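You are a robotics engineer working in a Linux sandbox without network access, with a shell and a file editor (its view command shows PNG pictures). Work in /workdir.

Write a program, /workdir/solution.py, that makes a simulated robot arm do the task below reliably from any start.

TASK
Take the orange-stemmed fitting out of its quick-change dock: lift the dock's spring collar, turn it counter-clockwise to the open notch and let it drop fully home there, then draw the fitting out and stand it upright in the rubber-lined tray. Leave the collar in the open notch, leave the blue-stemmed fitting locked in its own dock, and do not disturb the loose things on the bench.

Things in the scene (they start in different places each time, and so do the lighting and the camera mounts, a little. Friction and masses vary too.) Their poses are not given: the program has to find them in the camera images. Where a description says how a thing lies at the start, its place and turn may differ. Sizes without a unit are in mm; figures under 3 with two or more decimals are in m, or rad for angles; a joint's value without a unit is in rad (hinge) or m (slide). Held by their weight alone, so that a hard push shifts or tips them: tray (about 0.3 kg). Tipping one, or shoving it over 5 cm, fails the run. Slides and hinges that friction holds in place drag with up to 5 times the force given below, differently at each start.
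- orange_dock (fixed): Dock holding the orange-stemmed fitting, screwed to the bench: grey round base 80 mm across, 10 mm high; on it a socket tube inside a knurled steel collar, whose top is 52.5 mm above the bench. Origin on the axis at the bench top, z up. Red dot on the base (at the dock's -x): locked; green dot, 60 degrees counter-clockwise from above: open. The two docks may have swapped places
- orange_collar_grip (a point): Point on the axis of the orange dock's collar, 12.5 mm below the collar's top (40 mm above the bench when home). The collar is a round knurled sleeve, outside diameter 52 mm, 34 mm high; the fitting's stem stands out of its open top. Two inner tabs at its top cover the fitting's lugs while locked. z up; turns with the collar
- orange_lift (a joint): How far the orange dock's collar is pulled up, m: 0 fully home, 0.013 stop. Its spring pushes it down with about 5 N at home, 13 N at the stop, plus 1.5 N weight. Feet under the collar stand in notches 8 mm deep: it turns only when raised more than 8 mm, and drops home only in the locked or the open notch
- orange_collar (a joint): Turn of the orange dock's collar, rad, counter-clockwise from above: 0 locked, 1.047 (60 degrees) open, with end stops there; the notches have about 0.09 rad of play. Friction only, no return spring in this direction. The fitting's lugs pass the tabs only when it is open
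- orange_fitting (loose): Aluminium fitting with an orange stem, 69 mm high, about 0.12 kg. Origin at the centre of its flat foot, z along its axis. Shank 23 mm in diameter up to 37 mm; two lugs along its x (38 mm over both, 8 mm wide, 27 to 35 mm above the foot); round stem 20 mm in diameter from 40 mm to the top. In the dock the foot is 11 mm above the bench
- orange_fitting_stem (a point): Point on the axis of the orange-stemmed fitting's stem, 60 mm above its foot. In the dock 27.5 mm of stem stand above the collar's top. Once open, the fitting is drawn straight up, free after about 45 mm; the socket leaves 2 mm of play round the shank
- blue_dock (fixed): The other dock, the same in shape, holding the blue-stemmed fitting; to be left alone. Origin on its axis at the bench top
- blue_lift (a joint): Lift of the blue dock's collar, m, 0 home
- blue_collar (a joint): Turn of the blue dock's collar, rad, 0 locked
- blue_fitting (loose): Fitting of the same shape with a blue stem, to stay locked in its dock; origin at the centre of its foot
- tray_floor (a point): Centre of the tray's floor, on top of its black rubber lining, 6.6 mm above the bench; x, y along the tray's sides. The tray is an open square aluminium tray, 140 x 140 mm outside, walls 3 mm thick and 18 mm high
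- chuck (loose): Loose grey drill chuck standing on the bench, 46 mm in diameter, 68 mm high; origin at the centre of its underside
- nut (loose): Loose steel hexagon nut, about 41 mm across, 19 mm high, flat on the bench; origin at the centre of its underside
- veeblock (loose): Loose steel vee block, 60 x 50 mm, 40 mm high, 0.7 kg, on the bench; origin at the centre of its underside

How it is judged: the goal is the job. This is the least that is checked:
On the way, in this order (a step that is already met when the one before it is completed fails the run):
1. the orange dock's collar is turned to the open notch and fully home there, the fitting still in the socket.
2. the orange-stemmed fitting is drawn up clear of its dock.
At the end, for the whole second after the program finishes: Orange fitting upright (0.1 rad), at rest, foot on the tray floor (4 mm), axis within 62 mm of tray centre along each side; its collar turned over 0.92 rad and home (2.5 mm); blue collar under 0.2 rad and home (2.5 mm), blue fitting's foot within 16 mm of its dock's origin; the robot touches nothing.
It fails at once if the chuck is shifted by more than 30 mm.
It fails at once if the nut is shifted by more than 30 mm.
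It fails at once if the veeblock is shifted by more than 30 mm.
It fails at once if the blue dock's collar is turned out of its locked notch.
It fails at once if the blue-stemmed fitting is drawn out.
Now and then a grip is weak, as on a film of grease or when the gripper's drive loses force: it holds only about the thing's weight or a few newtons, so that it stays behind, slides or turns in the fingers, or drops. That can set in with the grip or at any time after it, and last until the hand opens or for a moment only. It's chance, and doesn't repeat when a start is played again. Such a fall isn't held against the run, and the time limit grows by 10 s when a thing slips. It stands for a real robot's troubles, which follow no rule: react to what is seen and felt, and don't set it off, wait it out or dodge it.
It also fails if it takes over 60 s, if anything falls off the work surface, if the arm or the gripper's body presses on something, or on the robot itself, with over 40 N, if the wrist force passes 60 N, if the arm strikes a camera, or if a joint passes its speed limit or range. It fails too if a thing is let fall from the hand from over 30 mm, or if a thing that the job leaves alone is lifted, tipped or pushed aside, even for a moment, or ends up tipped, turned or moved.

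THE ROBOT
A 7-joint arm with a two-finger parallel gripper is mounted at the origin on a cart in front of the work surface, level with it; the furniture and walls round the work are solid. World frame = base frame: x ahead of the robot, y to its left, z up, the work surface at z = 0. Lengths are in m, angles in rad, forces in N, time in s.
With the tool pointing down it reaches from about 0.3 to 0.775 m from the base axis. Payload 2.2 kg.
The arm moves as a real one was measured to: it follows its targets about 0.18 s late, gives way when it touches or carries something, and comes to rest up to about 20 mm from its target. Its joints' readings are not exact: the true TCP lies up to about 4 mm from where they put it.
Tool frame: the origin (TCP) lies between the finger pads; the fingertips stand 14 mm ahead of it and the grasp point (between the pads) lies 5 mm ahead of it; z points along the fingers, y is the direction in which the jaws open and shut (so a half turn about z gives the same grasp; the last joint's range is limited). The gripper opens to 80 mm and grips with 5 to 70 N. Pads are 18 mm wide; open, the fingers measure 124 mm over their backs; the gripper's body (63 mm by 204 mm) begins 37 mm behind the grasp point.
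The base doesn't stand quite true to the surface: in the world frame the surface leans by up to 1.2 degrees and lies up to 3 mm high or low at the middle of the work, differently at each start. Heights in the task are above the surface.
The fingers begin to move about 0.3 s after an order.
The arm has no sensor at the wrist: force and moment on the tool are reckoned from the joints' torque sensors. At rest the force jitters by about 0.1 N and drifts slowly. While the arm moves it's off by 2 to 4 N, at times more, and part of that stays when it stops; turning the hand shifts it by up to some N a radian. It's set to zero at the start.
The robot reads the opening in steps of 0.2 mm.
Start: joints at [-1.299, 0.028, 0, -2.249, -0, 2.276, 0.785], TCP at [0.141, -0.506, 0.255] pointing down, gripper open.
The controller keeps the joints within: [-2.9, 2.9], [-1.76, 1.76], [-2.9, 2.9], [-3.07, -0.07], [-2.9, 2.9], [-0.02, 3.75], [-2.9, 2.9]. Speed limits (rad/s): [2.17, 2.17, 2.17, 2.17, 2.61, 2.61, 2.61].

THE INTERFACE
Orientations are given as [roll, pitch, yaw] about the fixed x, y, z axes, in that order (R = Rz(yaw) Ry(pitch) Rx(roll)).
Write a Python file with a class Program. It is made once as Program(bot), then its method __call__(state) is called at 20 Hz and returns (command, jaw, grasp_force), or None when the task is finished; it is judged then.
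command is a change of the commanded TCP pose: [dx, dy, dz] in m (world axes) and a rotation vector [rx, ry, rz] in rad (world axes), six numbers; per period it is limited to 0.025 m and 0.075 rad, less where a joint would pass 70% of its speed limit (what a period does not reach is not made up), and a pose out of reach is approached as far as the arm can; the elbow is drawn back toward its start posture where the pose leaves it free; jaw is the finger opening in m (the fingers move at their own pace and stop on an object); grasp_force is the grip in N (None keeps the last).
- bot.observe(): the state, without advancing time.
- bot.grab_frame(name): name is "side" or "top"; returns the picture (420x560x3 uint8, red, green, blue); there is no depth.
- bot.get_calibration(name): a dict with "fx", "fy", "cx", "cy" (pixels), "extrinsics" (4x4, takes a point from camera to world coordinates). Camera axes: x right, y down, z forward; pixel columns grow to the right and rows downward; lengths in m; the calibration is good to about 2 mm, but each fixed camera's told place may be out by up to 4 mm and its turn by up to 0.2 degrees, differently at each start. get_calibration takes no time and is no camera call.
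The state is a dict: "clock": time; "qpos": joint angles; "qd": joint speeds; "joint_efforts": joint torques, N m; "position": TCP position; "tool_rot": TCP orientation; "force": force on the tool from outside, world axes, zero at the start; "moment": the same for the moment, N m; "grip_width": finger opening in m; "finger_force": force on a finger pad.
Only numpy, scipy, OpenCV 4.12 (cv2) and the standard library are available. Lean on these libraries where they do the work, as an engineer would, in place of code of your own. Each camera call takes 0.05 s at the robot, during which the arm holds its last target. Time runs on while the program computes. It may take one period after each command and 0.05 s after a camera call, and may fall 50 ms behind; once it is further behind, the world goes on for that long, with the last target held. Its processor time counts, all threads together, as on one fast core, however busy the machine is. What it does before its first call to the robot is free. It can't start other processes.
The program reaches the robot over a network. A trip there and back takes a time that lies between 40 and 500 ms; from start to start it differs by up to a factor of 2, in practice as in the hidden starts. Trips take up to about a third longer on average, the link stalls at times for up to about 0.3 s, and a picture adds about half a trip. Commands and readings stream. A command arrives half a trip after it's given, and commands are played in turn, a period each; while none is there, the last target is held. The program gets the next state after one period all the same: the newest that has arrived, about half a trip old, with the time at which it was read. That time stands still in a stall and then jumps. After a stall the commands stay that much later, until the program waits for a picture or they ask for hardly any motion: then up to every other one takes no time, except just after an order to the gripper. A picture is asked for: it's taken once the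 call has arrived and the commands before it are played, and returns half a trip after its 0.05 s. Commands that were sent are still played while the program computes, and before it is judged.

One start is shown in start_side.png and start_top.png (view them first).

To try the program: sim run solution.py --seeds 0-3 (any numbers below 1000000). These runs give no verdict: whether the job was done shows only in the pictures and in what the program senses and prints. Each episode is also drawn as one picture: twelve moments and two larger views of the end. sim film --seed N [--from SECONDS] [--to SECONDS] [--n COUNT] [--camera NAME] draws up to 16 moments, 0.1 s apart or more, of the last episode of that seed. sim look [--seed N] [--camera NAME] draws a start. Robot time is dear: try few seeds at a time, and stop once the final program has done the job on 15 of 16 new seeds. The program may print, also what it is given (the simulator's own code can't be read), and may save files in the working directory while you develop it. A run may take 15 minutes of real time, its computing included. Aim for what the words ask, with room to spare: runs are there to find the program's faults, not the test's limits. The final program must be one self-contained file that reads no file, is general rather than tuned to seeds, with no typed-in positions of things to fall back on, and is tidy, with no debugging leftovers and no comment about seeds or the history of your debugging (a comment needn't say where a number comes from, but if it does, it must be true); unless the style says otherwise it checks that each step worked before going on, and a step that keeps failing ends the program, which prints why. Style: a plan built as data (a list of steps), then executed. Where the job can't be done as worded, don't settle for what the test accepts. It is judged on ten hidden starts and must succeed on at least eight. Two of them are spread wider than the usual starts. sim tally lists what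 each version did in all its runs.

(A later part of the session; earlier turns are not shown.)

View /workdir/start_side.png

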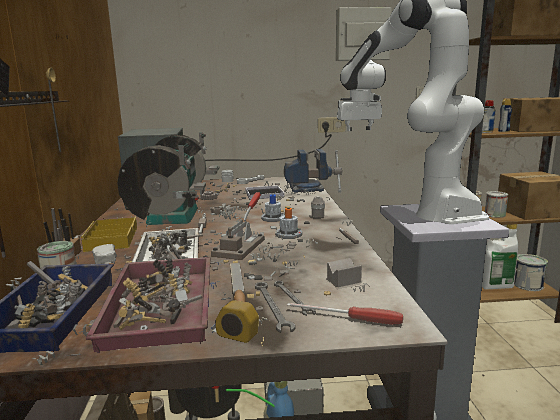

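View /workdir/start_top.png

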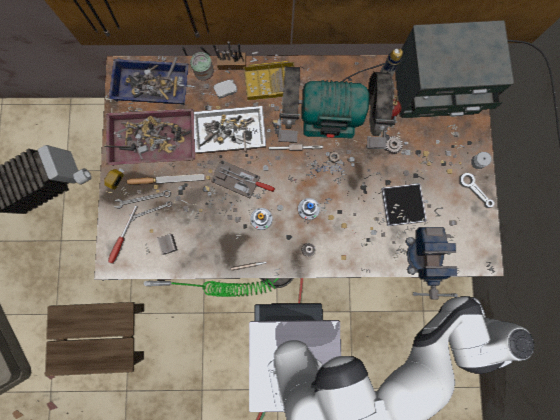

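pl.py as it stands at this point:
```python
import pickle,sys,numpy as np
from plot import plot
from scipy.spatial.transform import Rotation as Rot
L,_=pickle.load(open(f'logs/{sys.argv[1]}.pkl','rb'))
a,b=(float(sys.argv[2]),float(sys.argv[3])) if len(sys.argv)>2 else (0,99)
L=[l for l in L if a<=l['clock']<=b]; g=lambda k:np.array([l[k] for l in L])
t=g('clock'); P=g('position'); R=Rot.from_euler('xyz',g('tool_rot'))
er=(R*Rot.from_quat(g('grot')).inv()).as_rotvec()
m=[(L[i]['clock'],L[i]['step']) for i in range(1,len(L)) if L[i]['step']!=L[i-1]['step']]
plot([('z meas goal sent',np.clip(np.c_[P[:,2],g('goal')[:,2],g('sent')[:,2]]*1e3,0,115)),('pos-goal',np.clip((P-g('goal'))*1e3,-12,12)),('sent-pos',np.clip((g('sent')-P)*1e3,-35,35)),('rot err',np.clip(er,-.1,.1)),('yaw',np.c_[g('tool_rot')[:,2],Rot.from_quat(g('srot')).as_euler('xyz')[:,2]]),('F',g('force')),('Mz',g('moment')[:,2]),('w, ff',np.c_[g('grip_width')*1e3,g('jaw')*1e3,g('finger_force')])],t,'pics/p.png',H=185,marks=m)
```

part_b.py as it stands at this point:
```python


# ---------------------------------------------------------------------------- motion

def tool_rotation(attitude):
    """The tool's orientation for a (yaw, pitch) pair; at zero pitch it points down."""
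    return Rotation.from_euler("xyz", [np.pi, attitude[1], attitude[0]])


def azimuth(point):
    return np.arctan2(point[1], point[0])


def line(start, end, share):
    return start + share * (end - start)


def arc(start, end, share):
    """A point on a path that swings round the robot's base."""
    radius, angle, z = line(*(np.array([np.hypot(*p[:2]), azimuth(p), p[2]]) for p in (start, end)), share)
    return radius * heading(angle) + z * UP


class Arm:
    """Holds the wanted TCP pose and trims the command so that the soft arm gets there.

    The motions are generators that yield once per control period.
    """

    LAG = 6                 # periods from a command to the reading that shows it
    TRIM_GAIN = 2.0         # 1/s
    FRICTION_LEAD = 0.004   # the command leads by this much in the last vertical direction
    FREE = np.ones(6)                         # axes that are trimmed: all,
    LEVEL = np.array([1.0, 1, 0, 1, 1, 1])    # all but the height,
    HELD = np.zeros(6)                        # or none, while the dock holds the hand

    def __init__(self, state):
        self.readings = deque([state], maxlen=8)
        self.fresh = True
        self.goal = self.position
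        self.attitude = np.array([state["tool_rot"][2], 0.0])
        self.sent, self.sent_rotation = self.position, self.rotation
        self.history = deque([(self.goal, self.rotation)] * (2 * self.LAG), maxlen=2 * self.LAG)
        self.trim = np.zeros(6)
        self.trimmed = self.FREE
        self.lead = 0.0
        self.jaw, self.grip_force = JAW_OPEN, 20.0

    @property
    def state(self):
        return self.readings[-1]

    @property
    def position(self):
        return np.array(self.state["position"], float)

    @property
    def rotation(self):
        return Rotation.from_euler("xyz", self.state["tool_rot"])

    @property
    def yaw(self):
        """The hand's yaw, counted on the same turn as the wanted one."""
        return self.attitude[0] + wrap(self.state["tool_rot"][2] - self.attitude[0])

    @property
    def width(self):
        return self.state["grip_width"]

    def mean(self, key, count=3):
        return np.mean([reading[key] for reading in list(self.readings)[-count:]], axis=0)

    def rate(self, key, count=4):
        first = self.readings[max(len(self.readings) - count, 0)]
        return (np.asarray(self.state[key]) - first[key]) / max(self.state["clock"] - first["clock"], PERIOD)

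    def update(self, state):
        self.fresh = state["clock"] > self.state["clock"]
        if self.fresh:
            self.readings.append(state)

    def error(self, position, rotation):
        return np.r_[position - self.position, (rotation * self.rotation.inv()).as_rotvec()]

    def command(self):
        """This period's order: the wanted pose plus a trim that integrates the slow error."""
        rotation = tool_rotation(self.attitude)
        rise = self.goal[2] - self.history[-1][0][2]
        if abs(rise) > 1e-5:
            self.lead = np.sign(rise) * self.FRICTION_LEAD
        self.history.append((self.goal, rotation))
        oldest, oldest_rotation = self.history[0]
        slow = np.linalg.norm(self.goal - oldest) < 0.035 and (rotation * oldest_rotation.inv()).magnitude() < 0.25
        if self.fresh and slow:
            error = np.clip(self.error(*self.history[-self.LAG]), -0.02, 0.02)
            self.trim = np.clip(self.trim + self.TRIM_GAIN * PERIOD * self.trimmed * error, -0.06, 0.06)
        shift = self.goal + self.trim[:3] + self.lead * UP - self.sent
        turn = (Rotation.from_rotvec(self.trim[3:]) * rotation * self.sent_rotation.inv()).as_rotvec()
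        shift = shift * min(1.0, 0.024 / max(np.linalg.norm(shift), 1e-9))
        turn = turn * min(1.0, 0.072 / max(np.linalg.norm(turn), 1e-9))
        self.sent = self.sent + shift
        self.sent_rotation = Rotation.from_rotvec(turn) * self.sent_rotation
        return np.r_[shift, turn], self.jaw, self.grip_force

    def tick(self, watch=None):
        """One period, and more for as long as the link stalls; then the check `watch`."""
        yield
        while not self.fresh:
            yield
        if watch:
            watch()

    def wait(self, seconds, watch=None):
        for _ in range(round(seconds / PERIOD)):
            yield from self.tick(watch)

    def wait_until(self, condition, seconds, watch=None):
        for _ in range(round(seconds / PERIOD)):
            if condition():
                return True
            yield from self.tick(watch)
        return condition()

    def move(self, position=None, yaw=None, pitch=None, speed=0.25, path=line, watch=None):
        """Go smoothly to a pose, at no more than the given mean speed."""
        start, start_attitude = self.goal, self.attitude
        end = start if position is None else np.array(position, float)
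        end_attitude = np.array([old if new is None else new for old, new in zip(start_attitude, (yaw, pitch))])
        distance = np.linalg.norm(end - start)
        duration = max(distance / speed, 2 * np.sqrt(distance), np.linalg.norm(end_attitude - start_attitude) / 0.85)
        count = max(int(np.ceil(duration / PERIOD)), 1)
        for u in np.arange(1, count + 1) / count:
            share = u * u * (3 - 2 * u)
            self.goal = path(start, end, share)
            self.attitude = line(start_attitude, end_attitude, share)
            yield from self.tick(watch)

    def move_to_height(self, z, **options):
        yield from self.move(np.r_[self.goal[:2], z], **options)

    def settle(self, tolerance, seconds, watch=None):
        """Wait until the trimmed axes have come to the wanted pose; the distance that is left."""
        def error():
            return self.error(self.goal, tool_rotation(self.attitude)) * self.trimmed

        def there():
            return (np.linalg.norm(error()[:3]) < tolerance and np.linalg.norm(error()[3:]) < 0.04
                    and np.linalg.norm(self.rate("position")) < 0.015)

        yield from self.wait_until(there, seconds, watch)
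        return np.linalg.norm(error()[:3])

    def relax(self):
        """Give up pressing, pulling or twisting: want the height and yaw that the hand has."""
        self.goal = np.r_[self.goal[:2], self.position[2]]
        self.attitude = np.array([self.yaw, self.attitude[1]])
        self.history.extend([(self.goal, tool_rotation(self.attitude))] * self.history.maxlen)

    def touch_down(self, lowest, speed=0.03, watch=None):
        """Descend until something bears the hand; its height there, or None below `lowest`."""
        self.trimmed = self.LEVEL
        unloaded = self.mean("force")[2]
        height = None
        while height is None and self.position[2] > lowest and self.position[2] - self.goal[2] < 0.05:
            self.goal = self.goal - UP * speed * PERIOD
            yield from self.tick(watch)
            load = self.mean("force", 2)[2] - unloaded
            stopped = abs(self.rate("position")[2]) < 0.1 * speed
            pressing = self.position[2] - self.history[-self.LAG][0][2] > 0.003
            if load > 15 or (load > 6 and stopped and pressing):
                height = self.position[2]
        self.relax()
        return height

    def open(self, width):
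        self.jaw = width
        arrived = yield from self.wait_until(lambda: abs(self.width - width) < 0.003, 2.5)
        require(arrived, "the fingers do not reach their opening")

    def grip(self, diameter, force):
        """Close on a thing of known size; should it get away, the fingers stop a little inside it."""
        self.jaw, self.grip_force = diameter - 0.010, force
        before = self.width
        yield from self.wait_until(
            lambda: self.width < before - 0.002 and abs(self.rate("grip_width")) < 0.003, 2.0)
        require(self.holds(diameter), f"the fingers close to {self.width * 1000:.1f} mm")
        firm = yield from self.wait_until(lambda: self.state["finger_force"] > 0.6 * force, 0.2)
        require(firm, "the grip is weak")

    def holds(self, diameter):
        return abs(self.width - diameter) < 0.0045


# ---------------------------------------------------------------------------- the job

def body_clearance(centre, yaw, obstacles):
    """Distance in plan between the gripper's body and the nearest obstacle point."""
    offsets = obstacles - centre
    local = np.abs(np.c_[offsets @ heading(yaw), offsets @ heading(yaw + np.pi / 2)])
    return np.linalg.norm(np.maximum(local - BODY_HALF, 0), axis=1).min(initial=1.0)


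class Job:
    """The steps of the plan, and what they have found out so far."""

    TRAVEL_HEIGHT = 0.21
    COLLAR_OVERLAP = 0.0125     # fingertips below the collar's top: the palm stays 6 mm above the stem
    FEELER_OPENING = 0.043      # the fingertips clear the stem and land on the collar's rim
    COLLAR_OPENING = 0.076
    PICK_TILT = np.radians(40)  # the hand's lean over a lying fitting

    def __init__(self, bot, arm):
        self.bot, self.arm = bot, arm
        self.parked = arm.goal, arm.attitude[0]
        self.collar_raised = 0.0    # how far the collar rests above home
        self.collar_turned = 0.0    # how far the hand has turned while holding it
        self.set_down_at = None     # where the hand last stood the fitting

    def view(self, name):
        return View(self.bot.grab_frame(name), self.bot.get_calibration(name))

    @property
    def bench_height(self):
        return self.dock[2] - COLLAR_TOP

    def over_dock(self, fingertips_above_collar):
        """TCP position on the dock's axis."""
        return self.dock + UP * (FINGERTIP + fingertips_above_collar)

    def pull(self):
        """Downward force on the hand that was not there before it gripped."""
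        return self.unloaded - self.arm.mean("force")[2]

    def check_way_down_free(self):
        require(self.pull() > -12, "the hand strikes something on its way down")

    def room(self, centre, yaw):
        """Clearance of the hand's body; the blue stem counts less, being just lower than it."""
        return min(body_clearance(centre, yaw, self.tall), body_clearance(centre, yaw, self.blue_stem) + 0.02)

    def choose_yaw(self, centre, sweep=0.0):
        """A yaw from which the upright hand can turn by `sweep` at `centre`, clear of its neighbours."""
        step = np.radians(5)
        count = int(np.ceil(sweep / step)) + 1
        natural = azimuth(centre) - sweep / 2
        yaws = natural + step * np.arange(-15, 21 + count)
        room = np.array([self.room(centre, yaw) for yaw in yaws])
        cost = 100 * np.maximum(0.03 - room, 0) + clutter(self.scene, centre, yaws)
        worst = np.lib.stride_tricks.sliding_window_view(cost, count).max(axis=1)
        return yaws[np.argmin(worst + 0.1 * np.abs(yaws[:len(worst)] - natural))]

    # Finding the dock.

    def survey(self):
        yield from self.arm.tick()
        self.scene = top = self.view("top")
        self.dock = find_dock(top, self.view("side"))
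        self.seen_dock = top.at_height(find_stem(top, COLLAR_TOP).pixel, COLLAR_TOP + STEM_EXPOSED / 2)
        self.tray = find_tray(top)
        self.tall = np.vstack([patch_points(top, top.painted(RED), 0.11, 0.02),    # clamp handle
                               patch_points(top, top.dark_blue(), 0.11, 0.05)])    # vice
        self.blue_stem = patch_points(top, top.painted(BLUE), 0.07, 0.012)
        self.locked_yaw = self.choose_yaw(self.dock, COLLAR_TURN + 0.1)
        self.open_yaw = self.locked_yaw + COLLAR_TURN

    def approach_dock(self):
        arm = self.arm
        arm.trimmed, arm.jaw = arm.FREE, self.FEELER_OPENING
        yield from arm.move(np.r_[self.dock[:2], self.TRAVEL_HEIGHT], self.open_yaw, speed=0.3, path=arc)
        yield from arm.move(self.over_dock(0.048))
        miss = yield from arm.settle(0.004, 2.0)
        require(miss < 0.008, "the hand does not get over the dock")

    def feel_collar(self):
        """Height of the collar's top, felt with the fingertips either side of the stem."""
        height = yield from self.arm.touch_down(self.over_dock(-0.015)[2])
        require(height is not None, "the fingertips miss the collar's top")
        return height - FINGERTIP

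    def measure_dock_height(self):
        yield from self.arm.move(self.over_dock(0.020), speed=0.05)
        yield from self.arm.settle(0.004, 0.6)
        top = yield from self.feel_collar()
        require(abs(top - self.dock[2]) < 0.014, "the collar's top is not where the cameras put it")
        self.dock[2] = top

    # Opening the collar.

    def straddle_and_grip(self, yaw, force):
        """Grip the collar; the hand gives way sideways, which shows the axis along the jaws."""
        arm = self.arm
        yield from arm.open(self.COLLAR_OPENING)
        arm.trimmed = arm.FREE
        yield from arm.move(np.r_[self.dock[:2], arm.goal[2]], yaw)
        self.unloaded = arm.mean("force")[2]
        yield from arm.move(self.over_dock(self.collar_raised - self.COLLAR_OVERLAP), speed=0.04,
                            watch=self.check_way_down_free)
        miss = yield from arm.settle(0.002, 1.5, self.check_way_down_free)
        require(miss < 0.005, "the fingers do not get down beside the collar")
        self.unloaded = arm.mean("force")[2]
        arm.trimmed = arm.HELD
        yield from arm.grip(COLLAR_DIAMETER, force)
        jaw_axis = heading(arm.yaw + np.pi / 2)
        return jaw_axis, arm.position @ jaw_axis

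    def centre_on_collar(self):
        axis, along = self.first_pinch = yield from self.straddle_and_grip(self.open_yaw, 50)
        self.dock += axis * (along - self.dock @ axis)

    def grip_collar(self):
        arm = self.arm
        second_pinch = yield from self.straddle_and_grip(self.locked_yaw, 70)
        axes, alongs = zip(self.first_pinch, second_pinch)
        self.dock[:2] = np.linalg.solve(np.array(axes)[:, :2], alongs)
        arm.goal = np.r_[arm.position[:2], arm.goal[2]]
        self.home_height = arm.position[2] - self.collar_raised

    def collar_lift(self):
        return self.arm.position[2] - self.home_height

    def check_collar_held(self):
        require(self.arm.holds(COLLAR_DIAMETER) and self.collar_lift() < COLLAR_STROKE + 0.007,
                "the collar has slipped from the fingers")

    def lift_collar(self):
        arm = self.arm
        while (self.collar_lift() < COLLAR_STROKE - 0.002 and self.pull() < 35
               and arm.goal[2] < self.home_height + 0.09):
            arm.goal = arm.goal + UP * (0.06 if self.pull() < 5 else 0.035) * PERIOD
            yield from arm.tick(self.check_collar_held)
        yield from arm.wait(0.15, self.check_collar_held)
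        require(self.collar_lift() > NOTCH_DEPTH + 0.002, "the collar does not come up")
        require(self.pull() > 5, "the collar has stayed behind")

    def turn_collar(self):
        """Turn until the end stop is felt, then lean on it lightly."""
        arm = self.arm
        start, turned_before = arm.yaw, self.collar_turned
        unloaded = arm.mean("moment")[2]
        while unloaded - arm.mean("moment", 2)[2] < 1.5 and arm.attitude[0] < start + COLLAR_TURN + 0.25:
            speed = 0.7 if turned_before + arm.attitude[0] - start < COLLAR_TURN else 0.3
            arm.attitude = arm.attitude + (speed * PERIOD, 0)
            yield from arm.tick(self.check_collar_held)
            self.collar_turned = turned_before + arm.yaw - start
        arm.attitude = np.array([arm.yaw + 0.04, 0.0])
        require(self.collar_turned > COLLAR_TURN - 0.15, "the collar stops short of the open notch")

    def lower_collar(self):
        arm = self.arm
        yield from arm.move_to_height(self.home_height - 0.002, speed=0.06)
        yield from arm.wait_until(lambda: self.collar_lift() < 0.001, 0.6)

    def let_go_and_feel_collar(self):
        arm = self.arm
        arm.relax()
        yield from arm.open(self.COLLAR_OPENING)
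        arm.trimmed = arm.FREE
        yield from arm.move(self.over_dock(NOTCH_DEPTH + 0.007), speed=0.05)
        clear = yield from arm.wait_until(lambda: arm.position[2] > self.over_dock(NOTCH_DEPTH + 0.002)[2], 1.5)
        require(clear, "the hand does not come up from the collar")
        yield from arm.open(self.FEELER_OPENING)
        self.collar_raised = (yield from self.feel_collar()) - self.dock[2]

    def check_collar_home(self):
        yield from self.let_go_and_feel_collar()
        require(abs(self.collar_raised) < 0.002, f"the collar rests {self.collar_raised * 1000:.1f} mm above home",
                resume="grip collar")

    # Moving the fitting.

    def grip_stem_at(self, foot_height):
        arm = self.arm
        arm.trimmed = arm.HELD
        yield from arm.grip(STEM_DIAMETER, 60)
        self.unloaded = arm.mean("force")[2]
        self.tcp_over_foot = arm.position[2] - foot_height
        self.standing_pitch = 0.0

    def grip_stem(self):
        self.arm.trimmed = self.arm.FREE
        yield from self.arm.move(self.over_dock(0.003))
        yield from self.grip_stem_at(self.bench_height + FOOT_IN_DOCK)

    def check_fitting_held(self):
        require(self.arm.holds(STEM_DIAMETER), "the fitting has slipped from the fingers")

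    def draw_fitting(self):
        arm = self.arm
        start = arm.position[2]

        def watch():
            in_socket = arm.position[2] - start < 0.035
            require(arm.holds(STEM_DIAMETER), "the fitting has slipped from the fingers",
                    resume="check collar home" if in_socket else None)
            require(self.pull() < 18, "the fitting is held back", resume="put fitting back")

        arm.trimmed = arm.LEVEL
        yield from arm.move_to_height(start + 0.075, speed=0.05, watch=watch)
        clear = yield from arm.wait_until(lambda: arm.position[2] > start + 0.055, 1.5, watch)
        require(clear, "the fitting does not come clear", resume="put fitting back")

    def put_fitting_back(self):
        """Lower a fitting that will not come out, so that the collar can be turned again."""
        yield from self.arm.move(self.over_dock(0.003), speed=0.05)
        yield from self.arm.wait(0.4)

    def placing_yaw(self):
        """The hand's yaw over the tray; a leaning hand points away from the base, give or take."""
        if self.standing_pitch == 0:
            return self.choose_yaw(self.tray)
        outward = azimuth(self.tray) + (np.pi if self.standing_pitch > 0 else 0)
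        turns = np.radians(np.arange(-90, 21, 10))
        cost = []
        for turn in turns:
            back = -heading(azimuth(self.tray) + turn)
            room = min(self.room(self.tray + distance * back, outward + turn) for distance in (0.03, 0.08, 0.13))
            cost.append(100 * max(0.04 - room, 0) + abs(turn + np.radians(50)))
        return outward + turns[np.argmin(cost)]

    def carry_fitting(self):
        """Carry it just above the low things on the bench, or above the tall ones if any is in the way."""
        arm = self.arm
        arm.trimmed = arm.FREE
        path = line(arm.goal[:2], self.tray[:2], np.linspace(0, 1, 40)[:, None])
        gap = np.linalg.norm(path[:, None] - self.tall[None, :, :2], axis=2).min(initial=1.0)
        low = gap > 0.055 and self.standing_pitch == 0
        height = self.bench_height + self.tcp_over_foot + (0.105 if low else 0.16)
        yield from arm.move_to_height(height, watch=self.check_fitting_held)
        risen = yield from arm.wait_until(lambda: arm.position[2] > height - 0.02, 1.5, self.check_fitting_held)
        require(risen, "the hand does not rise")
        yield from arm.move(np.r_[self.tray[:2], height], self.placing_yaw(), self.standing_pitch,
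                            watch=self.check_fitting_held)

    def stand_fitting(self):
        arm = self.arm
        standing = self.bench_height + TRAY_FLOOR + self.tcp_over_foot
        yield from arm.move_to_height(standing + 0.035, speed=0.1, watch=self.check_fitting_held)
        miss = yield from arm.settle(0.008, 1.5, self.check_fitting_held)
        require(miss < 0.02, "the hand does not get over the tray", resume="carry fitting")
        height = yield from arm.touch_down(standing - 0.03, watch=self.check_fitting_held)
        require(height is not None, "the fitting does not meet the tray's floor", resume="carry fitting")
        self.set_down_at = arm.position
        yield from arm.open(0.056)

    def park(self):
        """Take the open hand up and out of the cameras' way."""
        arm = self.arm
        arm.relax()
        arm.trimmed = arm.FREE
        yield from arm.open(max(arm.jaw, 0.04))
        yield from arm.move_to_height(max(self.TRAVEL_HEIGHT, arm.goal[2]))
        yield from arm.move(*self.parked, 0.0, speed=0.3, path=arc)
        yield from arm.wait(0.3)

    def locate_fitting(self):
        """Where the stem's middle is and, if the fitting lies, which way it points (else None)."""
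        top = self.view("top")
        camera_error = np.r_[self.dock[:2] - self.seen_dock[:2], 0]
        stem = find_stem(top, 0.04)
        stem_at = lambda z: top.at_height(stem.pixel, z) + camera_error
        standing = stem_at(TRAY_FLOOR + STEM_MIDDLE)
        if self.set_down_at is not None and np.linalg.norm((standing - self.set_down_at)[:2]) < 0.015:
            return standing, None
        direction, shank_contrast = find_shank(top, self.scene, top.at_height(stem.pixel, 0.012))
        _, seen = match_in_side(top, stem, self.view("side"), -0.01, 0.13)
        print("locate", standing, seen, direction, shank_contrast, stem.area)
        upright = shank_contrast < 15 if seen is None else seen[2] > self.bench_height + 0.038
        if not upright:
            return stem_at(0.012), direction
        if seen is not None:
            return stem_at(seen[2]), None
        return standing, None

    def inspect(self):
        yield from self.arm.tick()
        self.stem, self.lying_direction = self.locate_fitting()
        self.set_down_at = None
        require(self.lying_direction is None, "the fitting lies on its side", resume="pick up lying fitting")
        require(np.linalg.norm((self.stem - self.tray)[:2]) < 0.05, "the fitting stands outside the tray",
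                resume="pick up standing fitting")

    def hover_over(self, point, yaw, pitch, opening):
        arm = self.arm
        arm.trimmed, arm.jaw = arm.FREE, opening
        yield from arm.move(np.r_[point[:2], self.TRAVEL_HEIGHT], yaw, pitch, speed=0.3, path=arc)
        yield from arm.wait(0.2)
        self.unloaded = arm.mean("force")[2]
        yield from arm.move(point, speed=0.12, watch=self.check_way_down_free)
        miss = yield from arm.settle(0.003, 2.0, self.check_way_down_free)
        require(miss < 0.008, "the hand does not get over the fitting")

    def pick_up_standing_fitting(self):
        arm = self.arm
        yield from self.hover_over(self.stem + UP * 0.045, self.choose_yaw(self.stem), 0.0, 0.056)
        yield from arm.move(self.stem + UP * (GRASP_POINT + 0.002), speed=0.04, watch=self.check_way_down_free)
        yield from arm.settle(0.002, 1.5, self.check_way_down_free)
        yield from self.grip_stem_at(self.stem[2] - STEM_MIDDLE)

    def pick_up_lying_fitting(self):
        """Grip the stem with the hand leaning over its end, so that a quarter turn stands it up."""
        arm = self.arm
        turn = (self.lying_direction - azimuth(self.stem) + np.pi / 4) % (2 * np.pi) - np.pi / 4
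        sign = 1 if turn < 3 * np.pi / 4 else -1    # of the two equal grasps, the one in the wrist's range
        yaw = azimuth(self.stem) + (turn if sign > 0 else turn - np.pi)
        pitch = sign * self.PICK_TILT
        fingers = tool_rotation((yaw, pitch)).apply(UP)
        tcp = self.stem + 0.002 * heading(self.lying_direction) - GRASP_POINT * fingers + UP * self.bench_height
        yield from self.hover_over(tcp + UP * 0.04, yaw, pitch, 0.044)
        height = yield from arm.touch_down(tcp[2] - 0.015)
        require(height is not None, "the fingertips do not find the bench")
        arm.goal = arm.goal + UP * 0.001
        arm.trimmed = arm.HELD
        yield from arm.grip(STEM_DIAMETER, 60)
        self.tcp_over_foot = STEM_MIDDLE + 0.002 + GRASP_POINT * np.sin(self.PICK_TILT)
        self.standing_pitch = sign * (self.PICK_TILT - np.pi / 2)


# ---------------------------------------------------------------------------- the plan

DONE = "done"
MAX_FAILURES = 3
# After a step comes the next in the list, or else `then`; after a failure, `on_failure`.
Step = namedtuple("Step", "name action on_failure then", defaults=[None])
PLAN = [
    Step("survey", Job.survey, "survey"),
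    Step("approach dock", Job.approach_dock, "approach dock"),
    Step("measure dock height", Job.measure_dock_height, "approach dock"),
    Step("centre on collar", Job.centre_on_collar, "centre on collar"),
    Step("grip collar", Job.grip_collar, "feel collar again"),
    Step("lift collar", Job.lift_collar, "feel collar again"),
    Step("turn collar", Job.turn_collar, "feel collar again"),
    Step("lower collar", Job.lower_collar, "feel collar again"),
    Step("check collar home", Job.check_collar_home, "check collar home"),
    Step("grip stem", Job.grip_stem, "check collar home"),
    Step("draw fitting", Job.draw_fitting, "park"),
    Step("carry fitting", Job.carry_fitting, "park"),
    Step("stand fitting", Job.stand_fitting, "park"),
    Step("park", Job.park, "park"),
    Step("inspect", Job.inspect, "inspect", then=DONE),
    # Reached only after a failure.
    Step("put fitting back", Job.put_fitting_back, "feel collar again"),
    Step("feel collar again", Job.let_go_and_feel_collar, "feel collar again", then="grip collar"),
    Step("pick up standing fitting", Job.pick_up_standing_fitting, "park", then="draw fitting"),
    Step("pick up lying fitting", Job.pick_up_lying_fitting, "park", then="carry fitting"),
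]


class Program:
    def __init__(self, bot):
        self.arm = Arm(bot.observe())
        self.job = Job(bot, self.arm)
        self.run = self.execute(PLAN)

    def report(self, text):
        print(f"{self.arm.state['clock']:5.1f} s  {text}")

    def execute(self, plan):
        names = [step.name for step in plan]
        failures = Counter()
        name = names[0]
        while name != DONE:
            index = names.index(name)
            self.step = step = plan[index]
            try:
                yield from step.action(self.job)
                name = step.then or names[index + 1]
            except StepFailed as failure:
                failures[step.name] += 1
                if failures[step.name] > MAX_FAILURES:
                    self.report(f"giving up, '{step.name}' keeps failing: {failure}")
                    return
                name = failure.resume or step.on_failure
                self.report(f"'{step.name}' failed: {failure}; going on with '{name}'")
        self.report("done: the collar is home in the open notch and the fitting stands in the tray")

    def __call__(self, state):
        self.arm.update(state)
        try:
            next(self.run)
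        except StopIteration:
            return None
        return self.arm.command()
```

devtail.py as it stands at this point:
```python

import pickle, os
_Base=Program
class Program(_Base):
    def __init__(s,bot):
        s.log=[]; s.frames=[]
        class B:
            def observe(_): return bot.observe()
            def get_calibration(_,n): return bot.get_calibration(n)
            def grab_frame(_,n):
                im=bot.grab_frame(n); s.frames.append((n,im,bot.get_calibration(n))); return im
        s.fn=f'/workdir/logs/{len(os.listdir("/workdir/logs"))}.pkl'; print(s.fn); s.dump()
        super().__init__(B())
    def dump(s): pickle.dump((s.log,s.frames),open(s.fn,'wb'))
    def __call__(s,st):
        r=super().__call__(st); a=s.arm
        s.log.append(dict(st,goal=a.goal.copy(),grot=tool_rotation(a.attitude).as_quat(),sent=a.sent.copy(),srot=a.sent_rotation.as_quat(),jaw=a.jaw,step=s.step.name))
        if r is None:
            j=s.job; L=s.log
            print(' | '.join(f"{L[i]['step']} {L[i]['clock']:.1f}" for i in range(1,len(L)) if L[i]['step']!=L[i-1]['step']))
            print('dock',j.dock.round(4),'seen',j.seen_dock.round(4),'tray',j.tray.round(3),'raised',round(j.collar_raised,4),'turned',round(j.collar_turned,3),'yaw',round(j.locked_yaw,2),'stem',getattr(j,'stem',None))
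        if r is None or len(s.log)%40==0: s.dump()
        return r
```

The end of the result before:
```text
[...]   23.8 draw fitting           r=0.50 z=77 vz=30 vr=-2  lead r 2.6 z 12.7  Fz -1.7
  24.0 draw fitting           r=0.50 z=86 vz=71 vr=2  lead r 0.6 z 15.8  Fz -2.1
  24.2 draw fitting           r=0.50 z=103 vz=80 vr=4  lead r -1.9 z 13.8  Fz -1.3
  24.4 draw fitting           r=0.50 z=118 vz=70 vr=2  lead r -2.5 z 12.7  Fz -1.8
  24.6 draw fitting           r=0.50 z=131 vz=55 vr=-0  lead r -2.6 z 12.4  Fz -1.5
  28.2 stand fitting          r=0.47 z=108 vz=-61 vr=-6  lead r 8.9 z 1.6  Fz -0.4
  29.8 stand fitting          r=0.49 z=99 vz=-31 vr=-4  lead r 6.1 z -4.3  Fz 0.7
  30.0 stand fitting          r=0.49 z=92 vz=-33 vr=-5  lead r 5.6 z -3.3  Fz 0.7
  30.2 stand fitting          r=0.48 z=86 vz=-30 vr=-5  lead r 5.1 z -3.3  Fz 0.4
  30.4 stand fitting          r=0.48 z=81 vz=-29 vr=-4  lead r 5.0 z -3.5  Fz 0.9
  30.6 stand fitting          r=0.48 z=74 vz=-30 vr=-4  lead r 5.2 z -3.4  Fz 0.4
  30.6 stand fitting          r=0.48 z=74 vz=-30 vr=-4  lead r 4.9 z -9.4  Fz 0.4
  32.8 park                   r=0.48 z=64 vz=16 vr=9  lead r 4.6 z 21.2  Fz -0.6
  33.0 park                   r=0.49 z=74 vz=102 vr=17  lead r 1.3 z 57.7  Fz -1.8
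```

```bash
cd /workdir; python3 - <<'E'
s=open('part_b.py').read()
s=s.replace('''    TRIM_GAIN = 2.0         # 1/s
    FRICTION_LEAD = 0.004   # the command leads by this much in the last vertical direction
''','''    TRIM_GAIN = 1.8         # 1/s
    # Measured (outward, upward) lead of the command that makes up for joint friction and sag.
    LEAD_RISING = (-0.003, 0.012)
    LEAD_SINKING = (0.007, -0.001)
''')
s=s.replace("self.lead = 0.0","self.lead = (0.0, 0.0)")
s=s.replace("self.lead = np.sign(rise) * self.FRICTION_LEAD","self.lead = self.LEAD_RISING if rise > 0 else self.LEAD_SINKING")
s=s.replace('''            error = np.clip(self.error(*self.history[-self.LAG]), -0.02, 0.02)
''','''            error = np.clip(self.error(*self.history[-self.LAG]), -0.012, 0.012)
            if abs(self.goal[2] - self.history[-self.LAG - 2][0][2]) > 0.002:
                error[2] = 0    # while the height changes, its error is mostly lag
''')
s=s.replace("shift = self.goal + self.trim[:3] + self.lead * UP - self.sent","lead = self.lead[0] * heading(azimuth(self.goal)) + self.lead[1] * UP\n        shift = self.goal + lead + self.trim[:3] - self.sent")
s=s.replace('''            arm.goal = arm.goal + UP * (0.06 if self.pull() < 5 else 0.035) * PERIOD
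''','''            speed = 0.04 if self.collar_lift() < 0.003 else 0.02
            arm.goal = arm.goal + UP * speed * PERIOD
''')
s=s.replace("self.over_dock(0.020), speed=0.05)\n        yield from self.arm.settle(0.004, 0.6)\n","self.over_dock(0.022), speed=0.04)\n")
open('part_b.py','w').write(s)
s=open('devtail.py').read()
s=s.replace("        s.log.append(","""        if FAULT and r is not None:
            name,delay,kind=FAULT
            if s.step.name==name and not hasattr(s,'t0'): s.t0=st['clock']
            if hasattr(s,'t0') and st['clock']>s.t0+delay and not hasattr(s,'over'):
                if not hasattr(s,'j0'): s.j0=a.jaw; s.n=0
                s.n+=1
                if a.jaw!=s.j0: s.over=1
                elif kind=='weak': r=(r[0],r[1],5.0)
                elif kind=='drop' and s.n<4: r=(r[0],0.026,r[2])
        s.log.append(""")
open('devtail.py','w').write(s)
E
mk(){ (cat part_a.py part_b.py; echo "FAULT=$1"; cat devtail.py) > dev.py; }
mk "('turn collar',0.7,'weak')"; sim run dev.py --seeds 4; python3 pl.py 4;  mk "('carry fitting',1.5,'drop')"; sim run dev.py --seeds 5
```

View /workdir/pics/p.png

```text
seed 4: ran (45.93 s, 0.39 s of it while the program computed)
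  peaks (forces smoothed over 0.04 s; joint_speed as a share of its limit): {'wrist_N': 18.54, 'joint_speed': 0.41}
  printed:
    /workdir/logs/4.pkl
     18.4 s  'turn collar' failed: the collar has slipped from the fingers; going on with 'feel collar again'
     44.2 s  done: the collar is home in the open notch and the fitting stands in the tray
    approach dock 0.0 | measure dock height 7.3 | centre on collar 9.7 | grip collar 13.3 | lift collar 16.4 | turn collar 17.3 | feel collar again 18.4 | grip collar 20.7 | lift collar 24.8 | turn collar 25.4 | lower collar 27.3 | check collar home 27.9 | grip stem 30.6 | draw fitting 31.6 | carry fitting 33.1 | stand fitting 35.9 | park 41.4 | inspect 44.2
    dock [0.4341 0.2379 0.0547] seen [0.4305 0.24   0.0662] tray [ 0.492 -0.286  0.007] raised 0.0008 turned 1.193 yaw 0.89 stem [ 0.49626658 -0.29104976  0.0611    ]
seed 4 drawn, picture: /workdir/pics/film_12_4.png
1 run
seed 5: ran (31.73 s, 0.36 s of it while the program computed)
  peaks (forces smoothed over 0.04 s; joint_speed as a share of its limit): {'wrist_N': 23.41, 'joint_speed': 0.64}
  printed:
    /workdir/logs/5.pkl
     26.4 s  'stand fitting' failed: the fitting has slipped from the fingers; going on with 'park'
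    locate [ 0.49692789 -0.27737306  0.0611    ] [ 0.49768433 -0.27851744  0.05475636] 5.183627878423159 2.790247 30
     30.0 s  done: the collar is home in the open notch and the fitting stands in the tray
    approach dock 0.0 | measure dock height 5.4 | centre on collar 7.8 | grip collar 11.1 | lift collar 14.2 | turn collar 15.3 | lower collar 17.6 | check collar home 18.3 | grip stem 21.7 | draw fitting 22.8 | carry fitting 24.3 | stand fitting 25.6 | park 26.4 | inspect 30.0
    dock [ 0.5171 -0.0773  0.0484] seen [ 0.5161 -0.077   0.0662] tray [ 0.505 -0.283  0.007] raised 0.0001 turned 1.076 yaw -1.51 stem [ 0.49782321 -0.27866211  0.05475636]
seed 5 drawn, picture: /workdir/pics/film_13_5.png
1 run
```

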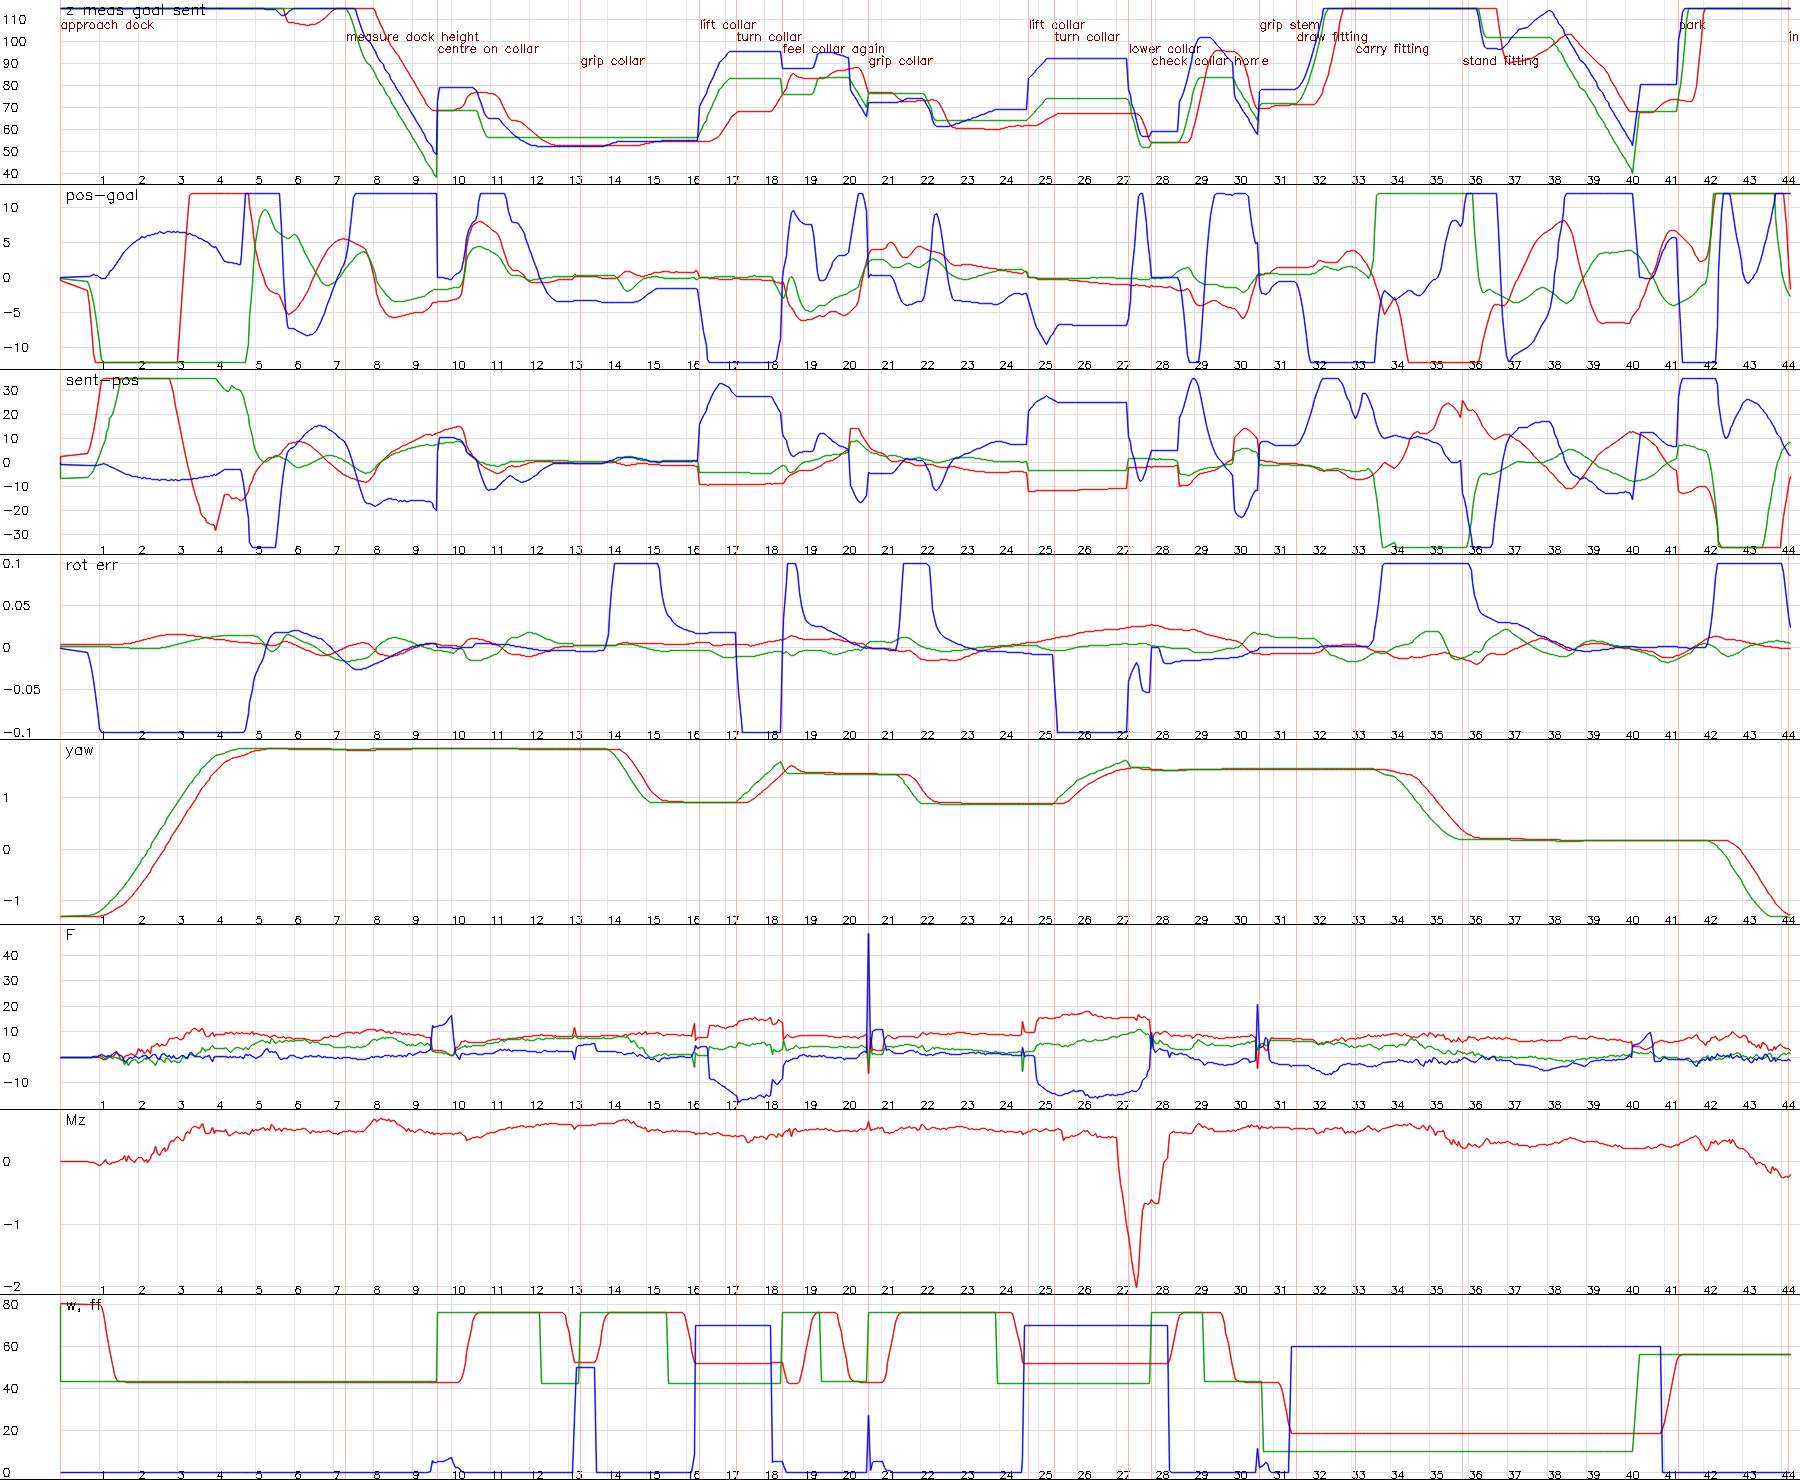

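```bash
cd /workdir; python3 - <<'E'
s=open('part_b.py').read()
s=s.replace('''    FREE = np.ones(6)                         # axes that are trimmed: all,
    LEVEL = np.array([1.0, 1, 0, 1, 1, 1])    # all but the height,
    HELD = np.zeros(6)                        # or none, while the dock holds the hand
''','''    EXACT = np.ones(6)                       # axes that are trimmed: all,
    FREE = np.array([1.0, 1, 0, 1, 1, 1])    # all but the height,
    HELD = np.zeros(6)                       # or none, while the dock holds the hand
''')
s=s.replace('''            self.lead = self.LEAD_RISING if rise > 0 else self.LEAD_SINKING
''','''            self.wanted_lead = self.LEAD_RISING if rise > 0 else self.LEAD_SINKING
            self.trim[2] *= 0.8
        self.lead += 0.3 * (self.wanted_lead - self.lead)
''')
s=s.replace("        self.lead = (0.0, 0.0)\n","        self.lead, self.wanted_lead = np.zeros(2), (0.0, 0.0)\n")
s=s.replace('''            if abs(self.goal[2] - self.history[-self.LAG - 2][0][2]) > 0.002:
                error[2] = 0    # while the height changes, its error is mostly lag
''','')
s=s.replace("self.LEVEL","self.FREE").replace("arm.LEVEL","arm.FREE")
s=s.replace("        miss = yield from arm.settle(0.002, 1.5, self.check_way_down_free)\n","        yield from arm.wait(0.2, self.check_way_down_free)\n        arm.trimmed = arm.EXACT\n        miss = yield from arm.settle(0.0025, 1.5, self.check_way_down_free)\n")
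s=s.replace("        yield from arm.settle(0.002, 1.5, self.check_way_down_free)\n","        yield from arm.wait(0.2, self.check_way_down_free)\n        arm.trimmed = arm.EXACT\n        yield from arm.settle(0.0025, 1.5, self.check_way_down_free)\n")
s=s.replace("standing + 0.035, speed=0.1,","standing + 0.045, speed=0.09,")
s=s.replace("yield from arm.move(self.over_dock(0.048))","yield from arm.move(self.over_dock(0.052), speed=0.12)")
s=s.replace("np.arange(-15, 21 + count)","np.arange(-12, 24 + count)")
s=s.replace("self.over_dock(NOTCH_DEPTH + 0.007), speed=0.05)","self.over_dock(NOTCH_DEPTH + 0.008), speed=0.05)")
s=s.replace('''        clear = yield from arm.wait_until(lambda: arm.position[2] > self.over_dock(NOTCH_DEPTH + 0.002)[2], 1.5)
''','''        clear = yield from arm.wait_until(lambda: arm.position[2] > self.over_dock(NOTCH_DEPTH + 0.002)[2], 0.5)
        if not clear:
            arm.trimmed = arm.EXACT
            clear = yield from arm.wait_until(lambda: arm.position[2] > self.over_dock(NOTCH_DEPTH + 0.002)[2], 2.0)
''') if False else s
s=s.replace('''        clear = yield from arm.wait_until(lambda: arm.position[2] > self.over_dock(NOTCH_DEPTH + 0.002)[2], 1.5)
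        require(clear, "the hand does not come up from the collar")
''','''        yield from arm.rise_above(self.over_dock(NOTCH_DEPTH + 0.002)[2])
''')
s=s.replace('''        risen = yield from arm.wait_until(lambda: arm.position[2] > height - 0.02, 1.5, self.check_fitting_held)
        require(risen, "the hand does not rise")
''','''        yield from arm.rise_above(height - 0.02, self.check_fitting_held)
''')
s=s.replace('''        clear = yield from arm.wait_until(lambda: arm.position[2] > start + 0.055, 1.5, watch)
        require(clear, "the fitting does not come clear", resume="put fitting back")
''','''        yield from arm.rise_above(start + 0.055, watch)
''')
s=s.replace('''    def relax(self):''','''    def rise_above(self, z, watch=None):
        """After an upward move, wait for the hand to pass z, and help it on if it falls short."""
        yield from self.wait_until(lambda: self.position[2] > z, 0.4, watch)
        self.trimmed = self.EXACT
        passed = yield from self.wait_until(lambda: self.position[2] > z, 2.0, watch)
        self.trimmed = self.FREE
        require(passed, "the hand does not rise")

    def relax(self):''')
open('part_b.py','w').write(s)
E
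cat > mk.sh <<'E'
(cat part_a.py part_b.py; echo "FAULT=$1"; cat devtail.py) > dev.py
E
sh mk.sh "('carry fitting',2.0,'drop')"; sim run dev.py --seeds 6-7; python3 pl.py 6
```

View /workdir/pics/p.png

```text
seed 6: ran (56.03 s, 0.43 s of it while the program computed)
  peaks (forces smoothed over 0.04 s; joint_speed as a share of its limit): {'wrist_N': 28.41, 'joint_speed': 0.53}
  printed:
    /workdir/logs/7.pkl
     28.9 s  'stand fitting' failed: the fitting has slipped from the fingers; going on with 'park'
    locate [ 0.63424238 -0.27686722  0.0611    ] [ 0.63755598 -0.28147014  0.03496363] 4.34586983746588 52.301422 39
     32.4 s  'inspect' failed: the fitting lies on its side; going on with 'pick up lying fitting'
    locate [ 0.6544248  -0.23289913  0.0611    ] [ 0.65220464 -0.23206553  0.06207119] 3.193952531149623 5.004674 26
     54.0 s  done: the collar is home in the open notch and the fitting stands in the tray
    approach dock 0.0 | measure dock height 5.0 | centre on collar 7.1 | grip collar 10.2 | lift collar 15.2 | turn collar 16.4 | lower collar 18.7 | check collar home 19.6 | grip stem 23.5 | draw fitting 24.7 | carry fitting 26.3 | stand fitting 28.7 | park 28.9 | inspect 32.4 | pick up lying fitting 32.4 | carry fitting 40.8 | stand fitting 44.0 | park 49.0 | inspect 54.0
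    dock [0.4272 0.26   0.0564] seen [0.4285 0.2604 0.0662] tray [ 0.643 -0.206  0.007] raised -0.0 turned 1.067 yaw -0.03 stem [ 0.654208   -0.2327286   0.06207119]
seed 7: ran (32.05 s, 0.38 s of it while the program computed)
  peaks (forces smoothed over 0.04 s; joint_speed as a share of its limit): {'wrist_N': 35.59, 'joint_speed': 0.4}
  printed:
    /workdir/logs/6.pkl
     26.8 s  'stand fitting' failed: the fitting has slipped from the fingers; going on with 'park'
    locate [ 0.62086319 -0.21796921  0.0611    ] [ 0.62130002 -0.21851761  0.06071372] 5.235987755982989 11.031313 29
     30.4 s  done: the collar is home in the open notch and the fitting stands in the tray
    approach dock 0.0 | measure dock height 5.4 | centre on collar 7.6 | grip collar 10.4 | lift collar 14.1 | turn collar 15.2 | lower collar 17.3 | check collar home 18.2 | grip stem 21.6 | draw fitting 22.6 | carry fitting 24.2 | stand fitting 26.2 | park 26.8 | inspect 30.3
    dock [ 0.4285 -0.0616  0.0499] seen [ 0.4308 -0.0623  0.0662] tray [ 0.624 -0.22   0.007] raised 0.0001 turned 1.052 yaw 0.16 stem [ 0.62094839 -0.21803772  0.06071372]
seed 6 drawn, picture: /workdir/pics/film_15_6.png
seed 7 drawn, picture: /workdir/pics/film_15_7.png
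2 run
```

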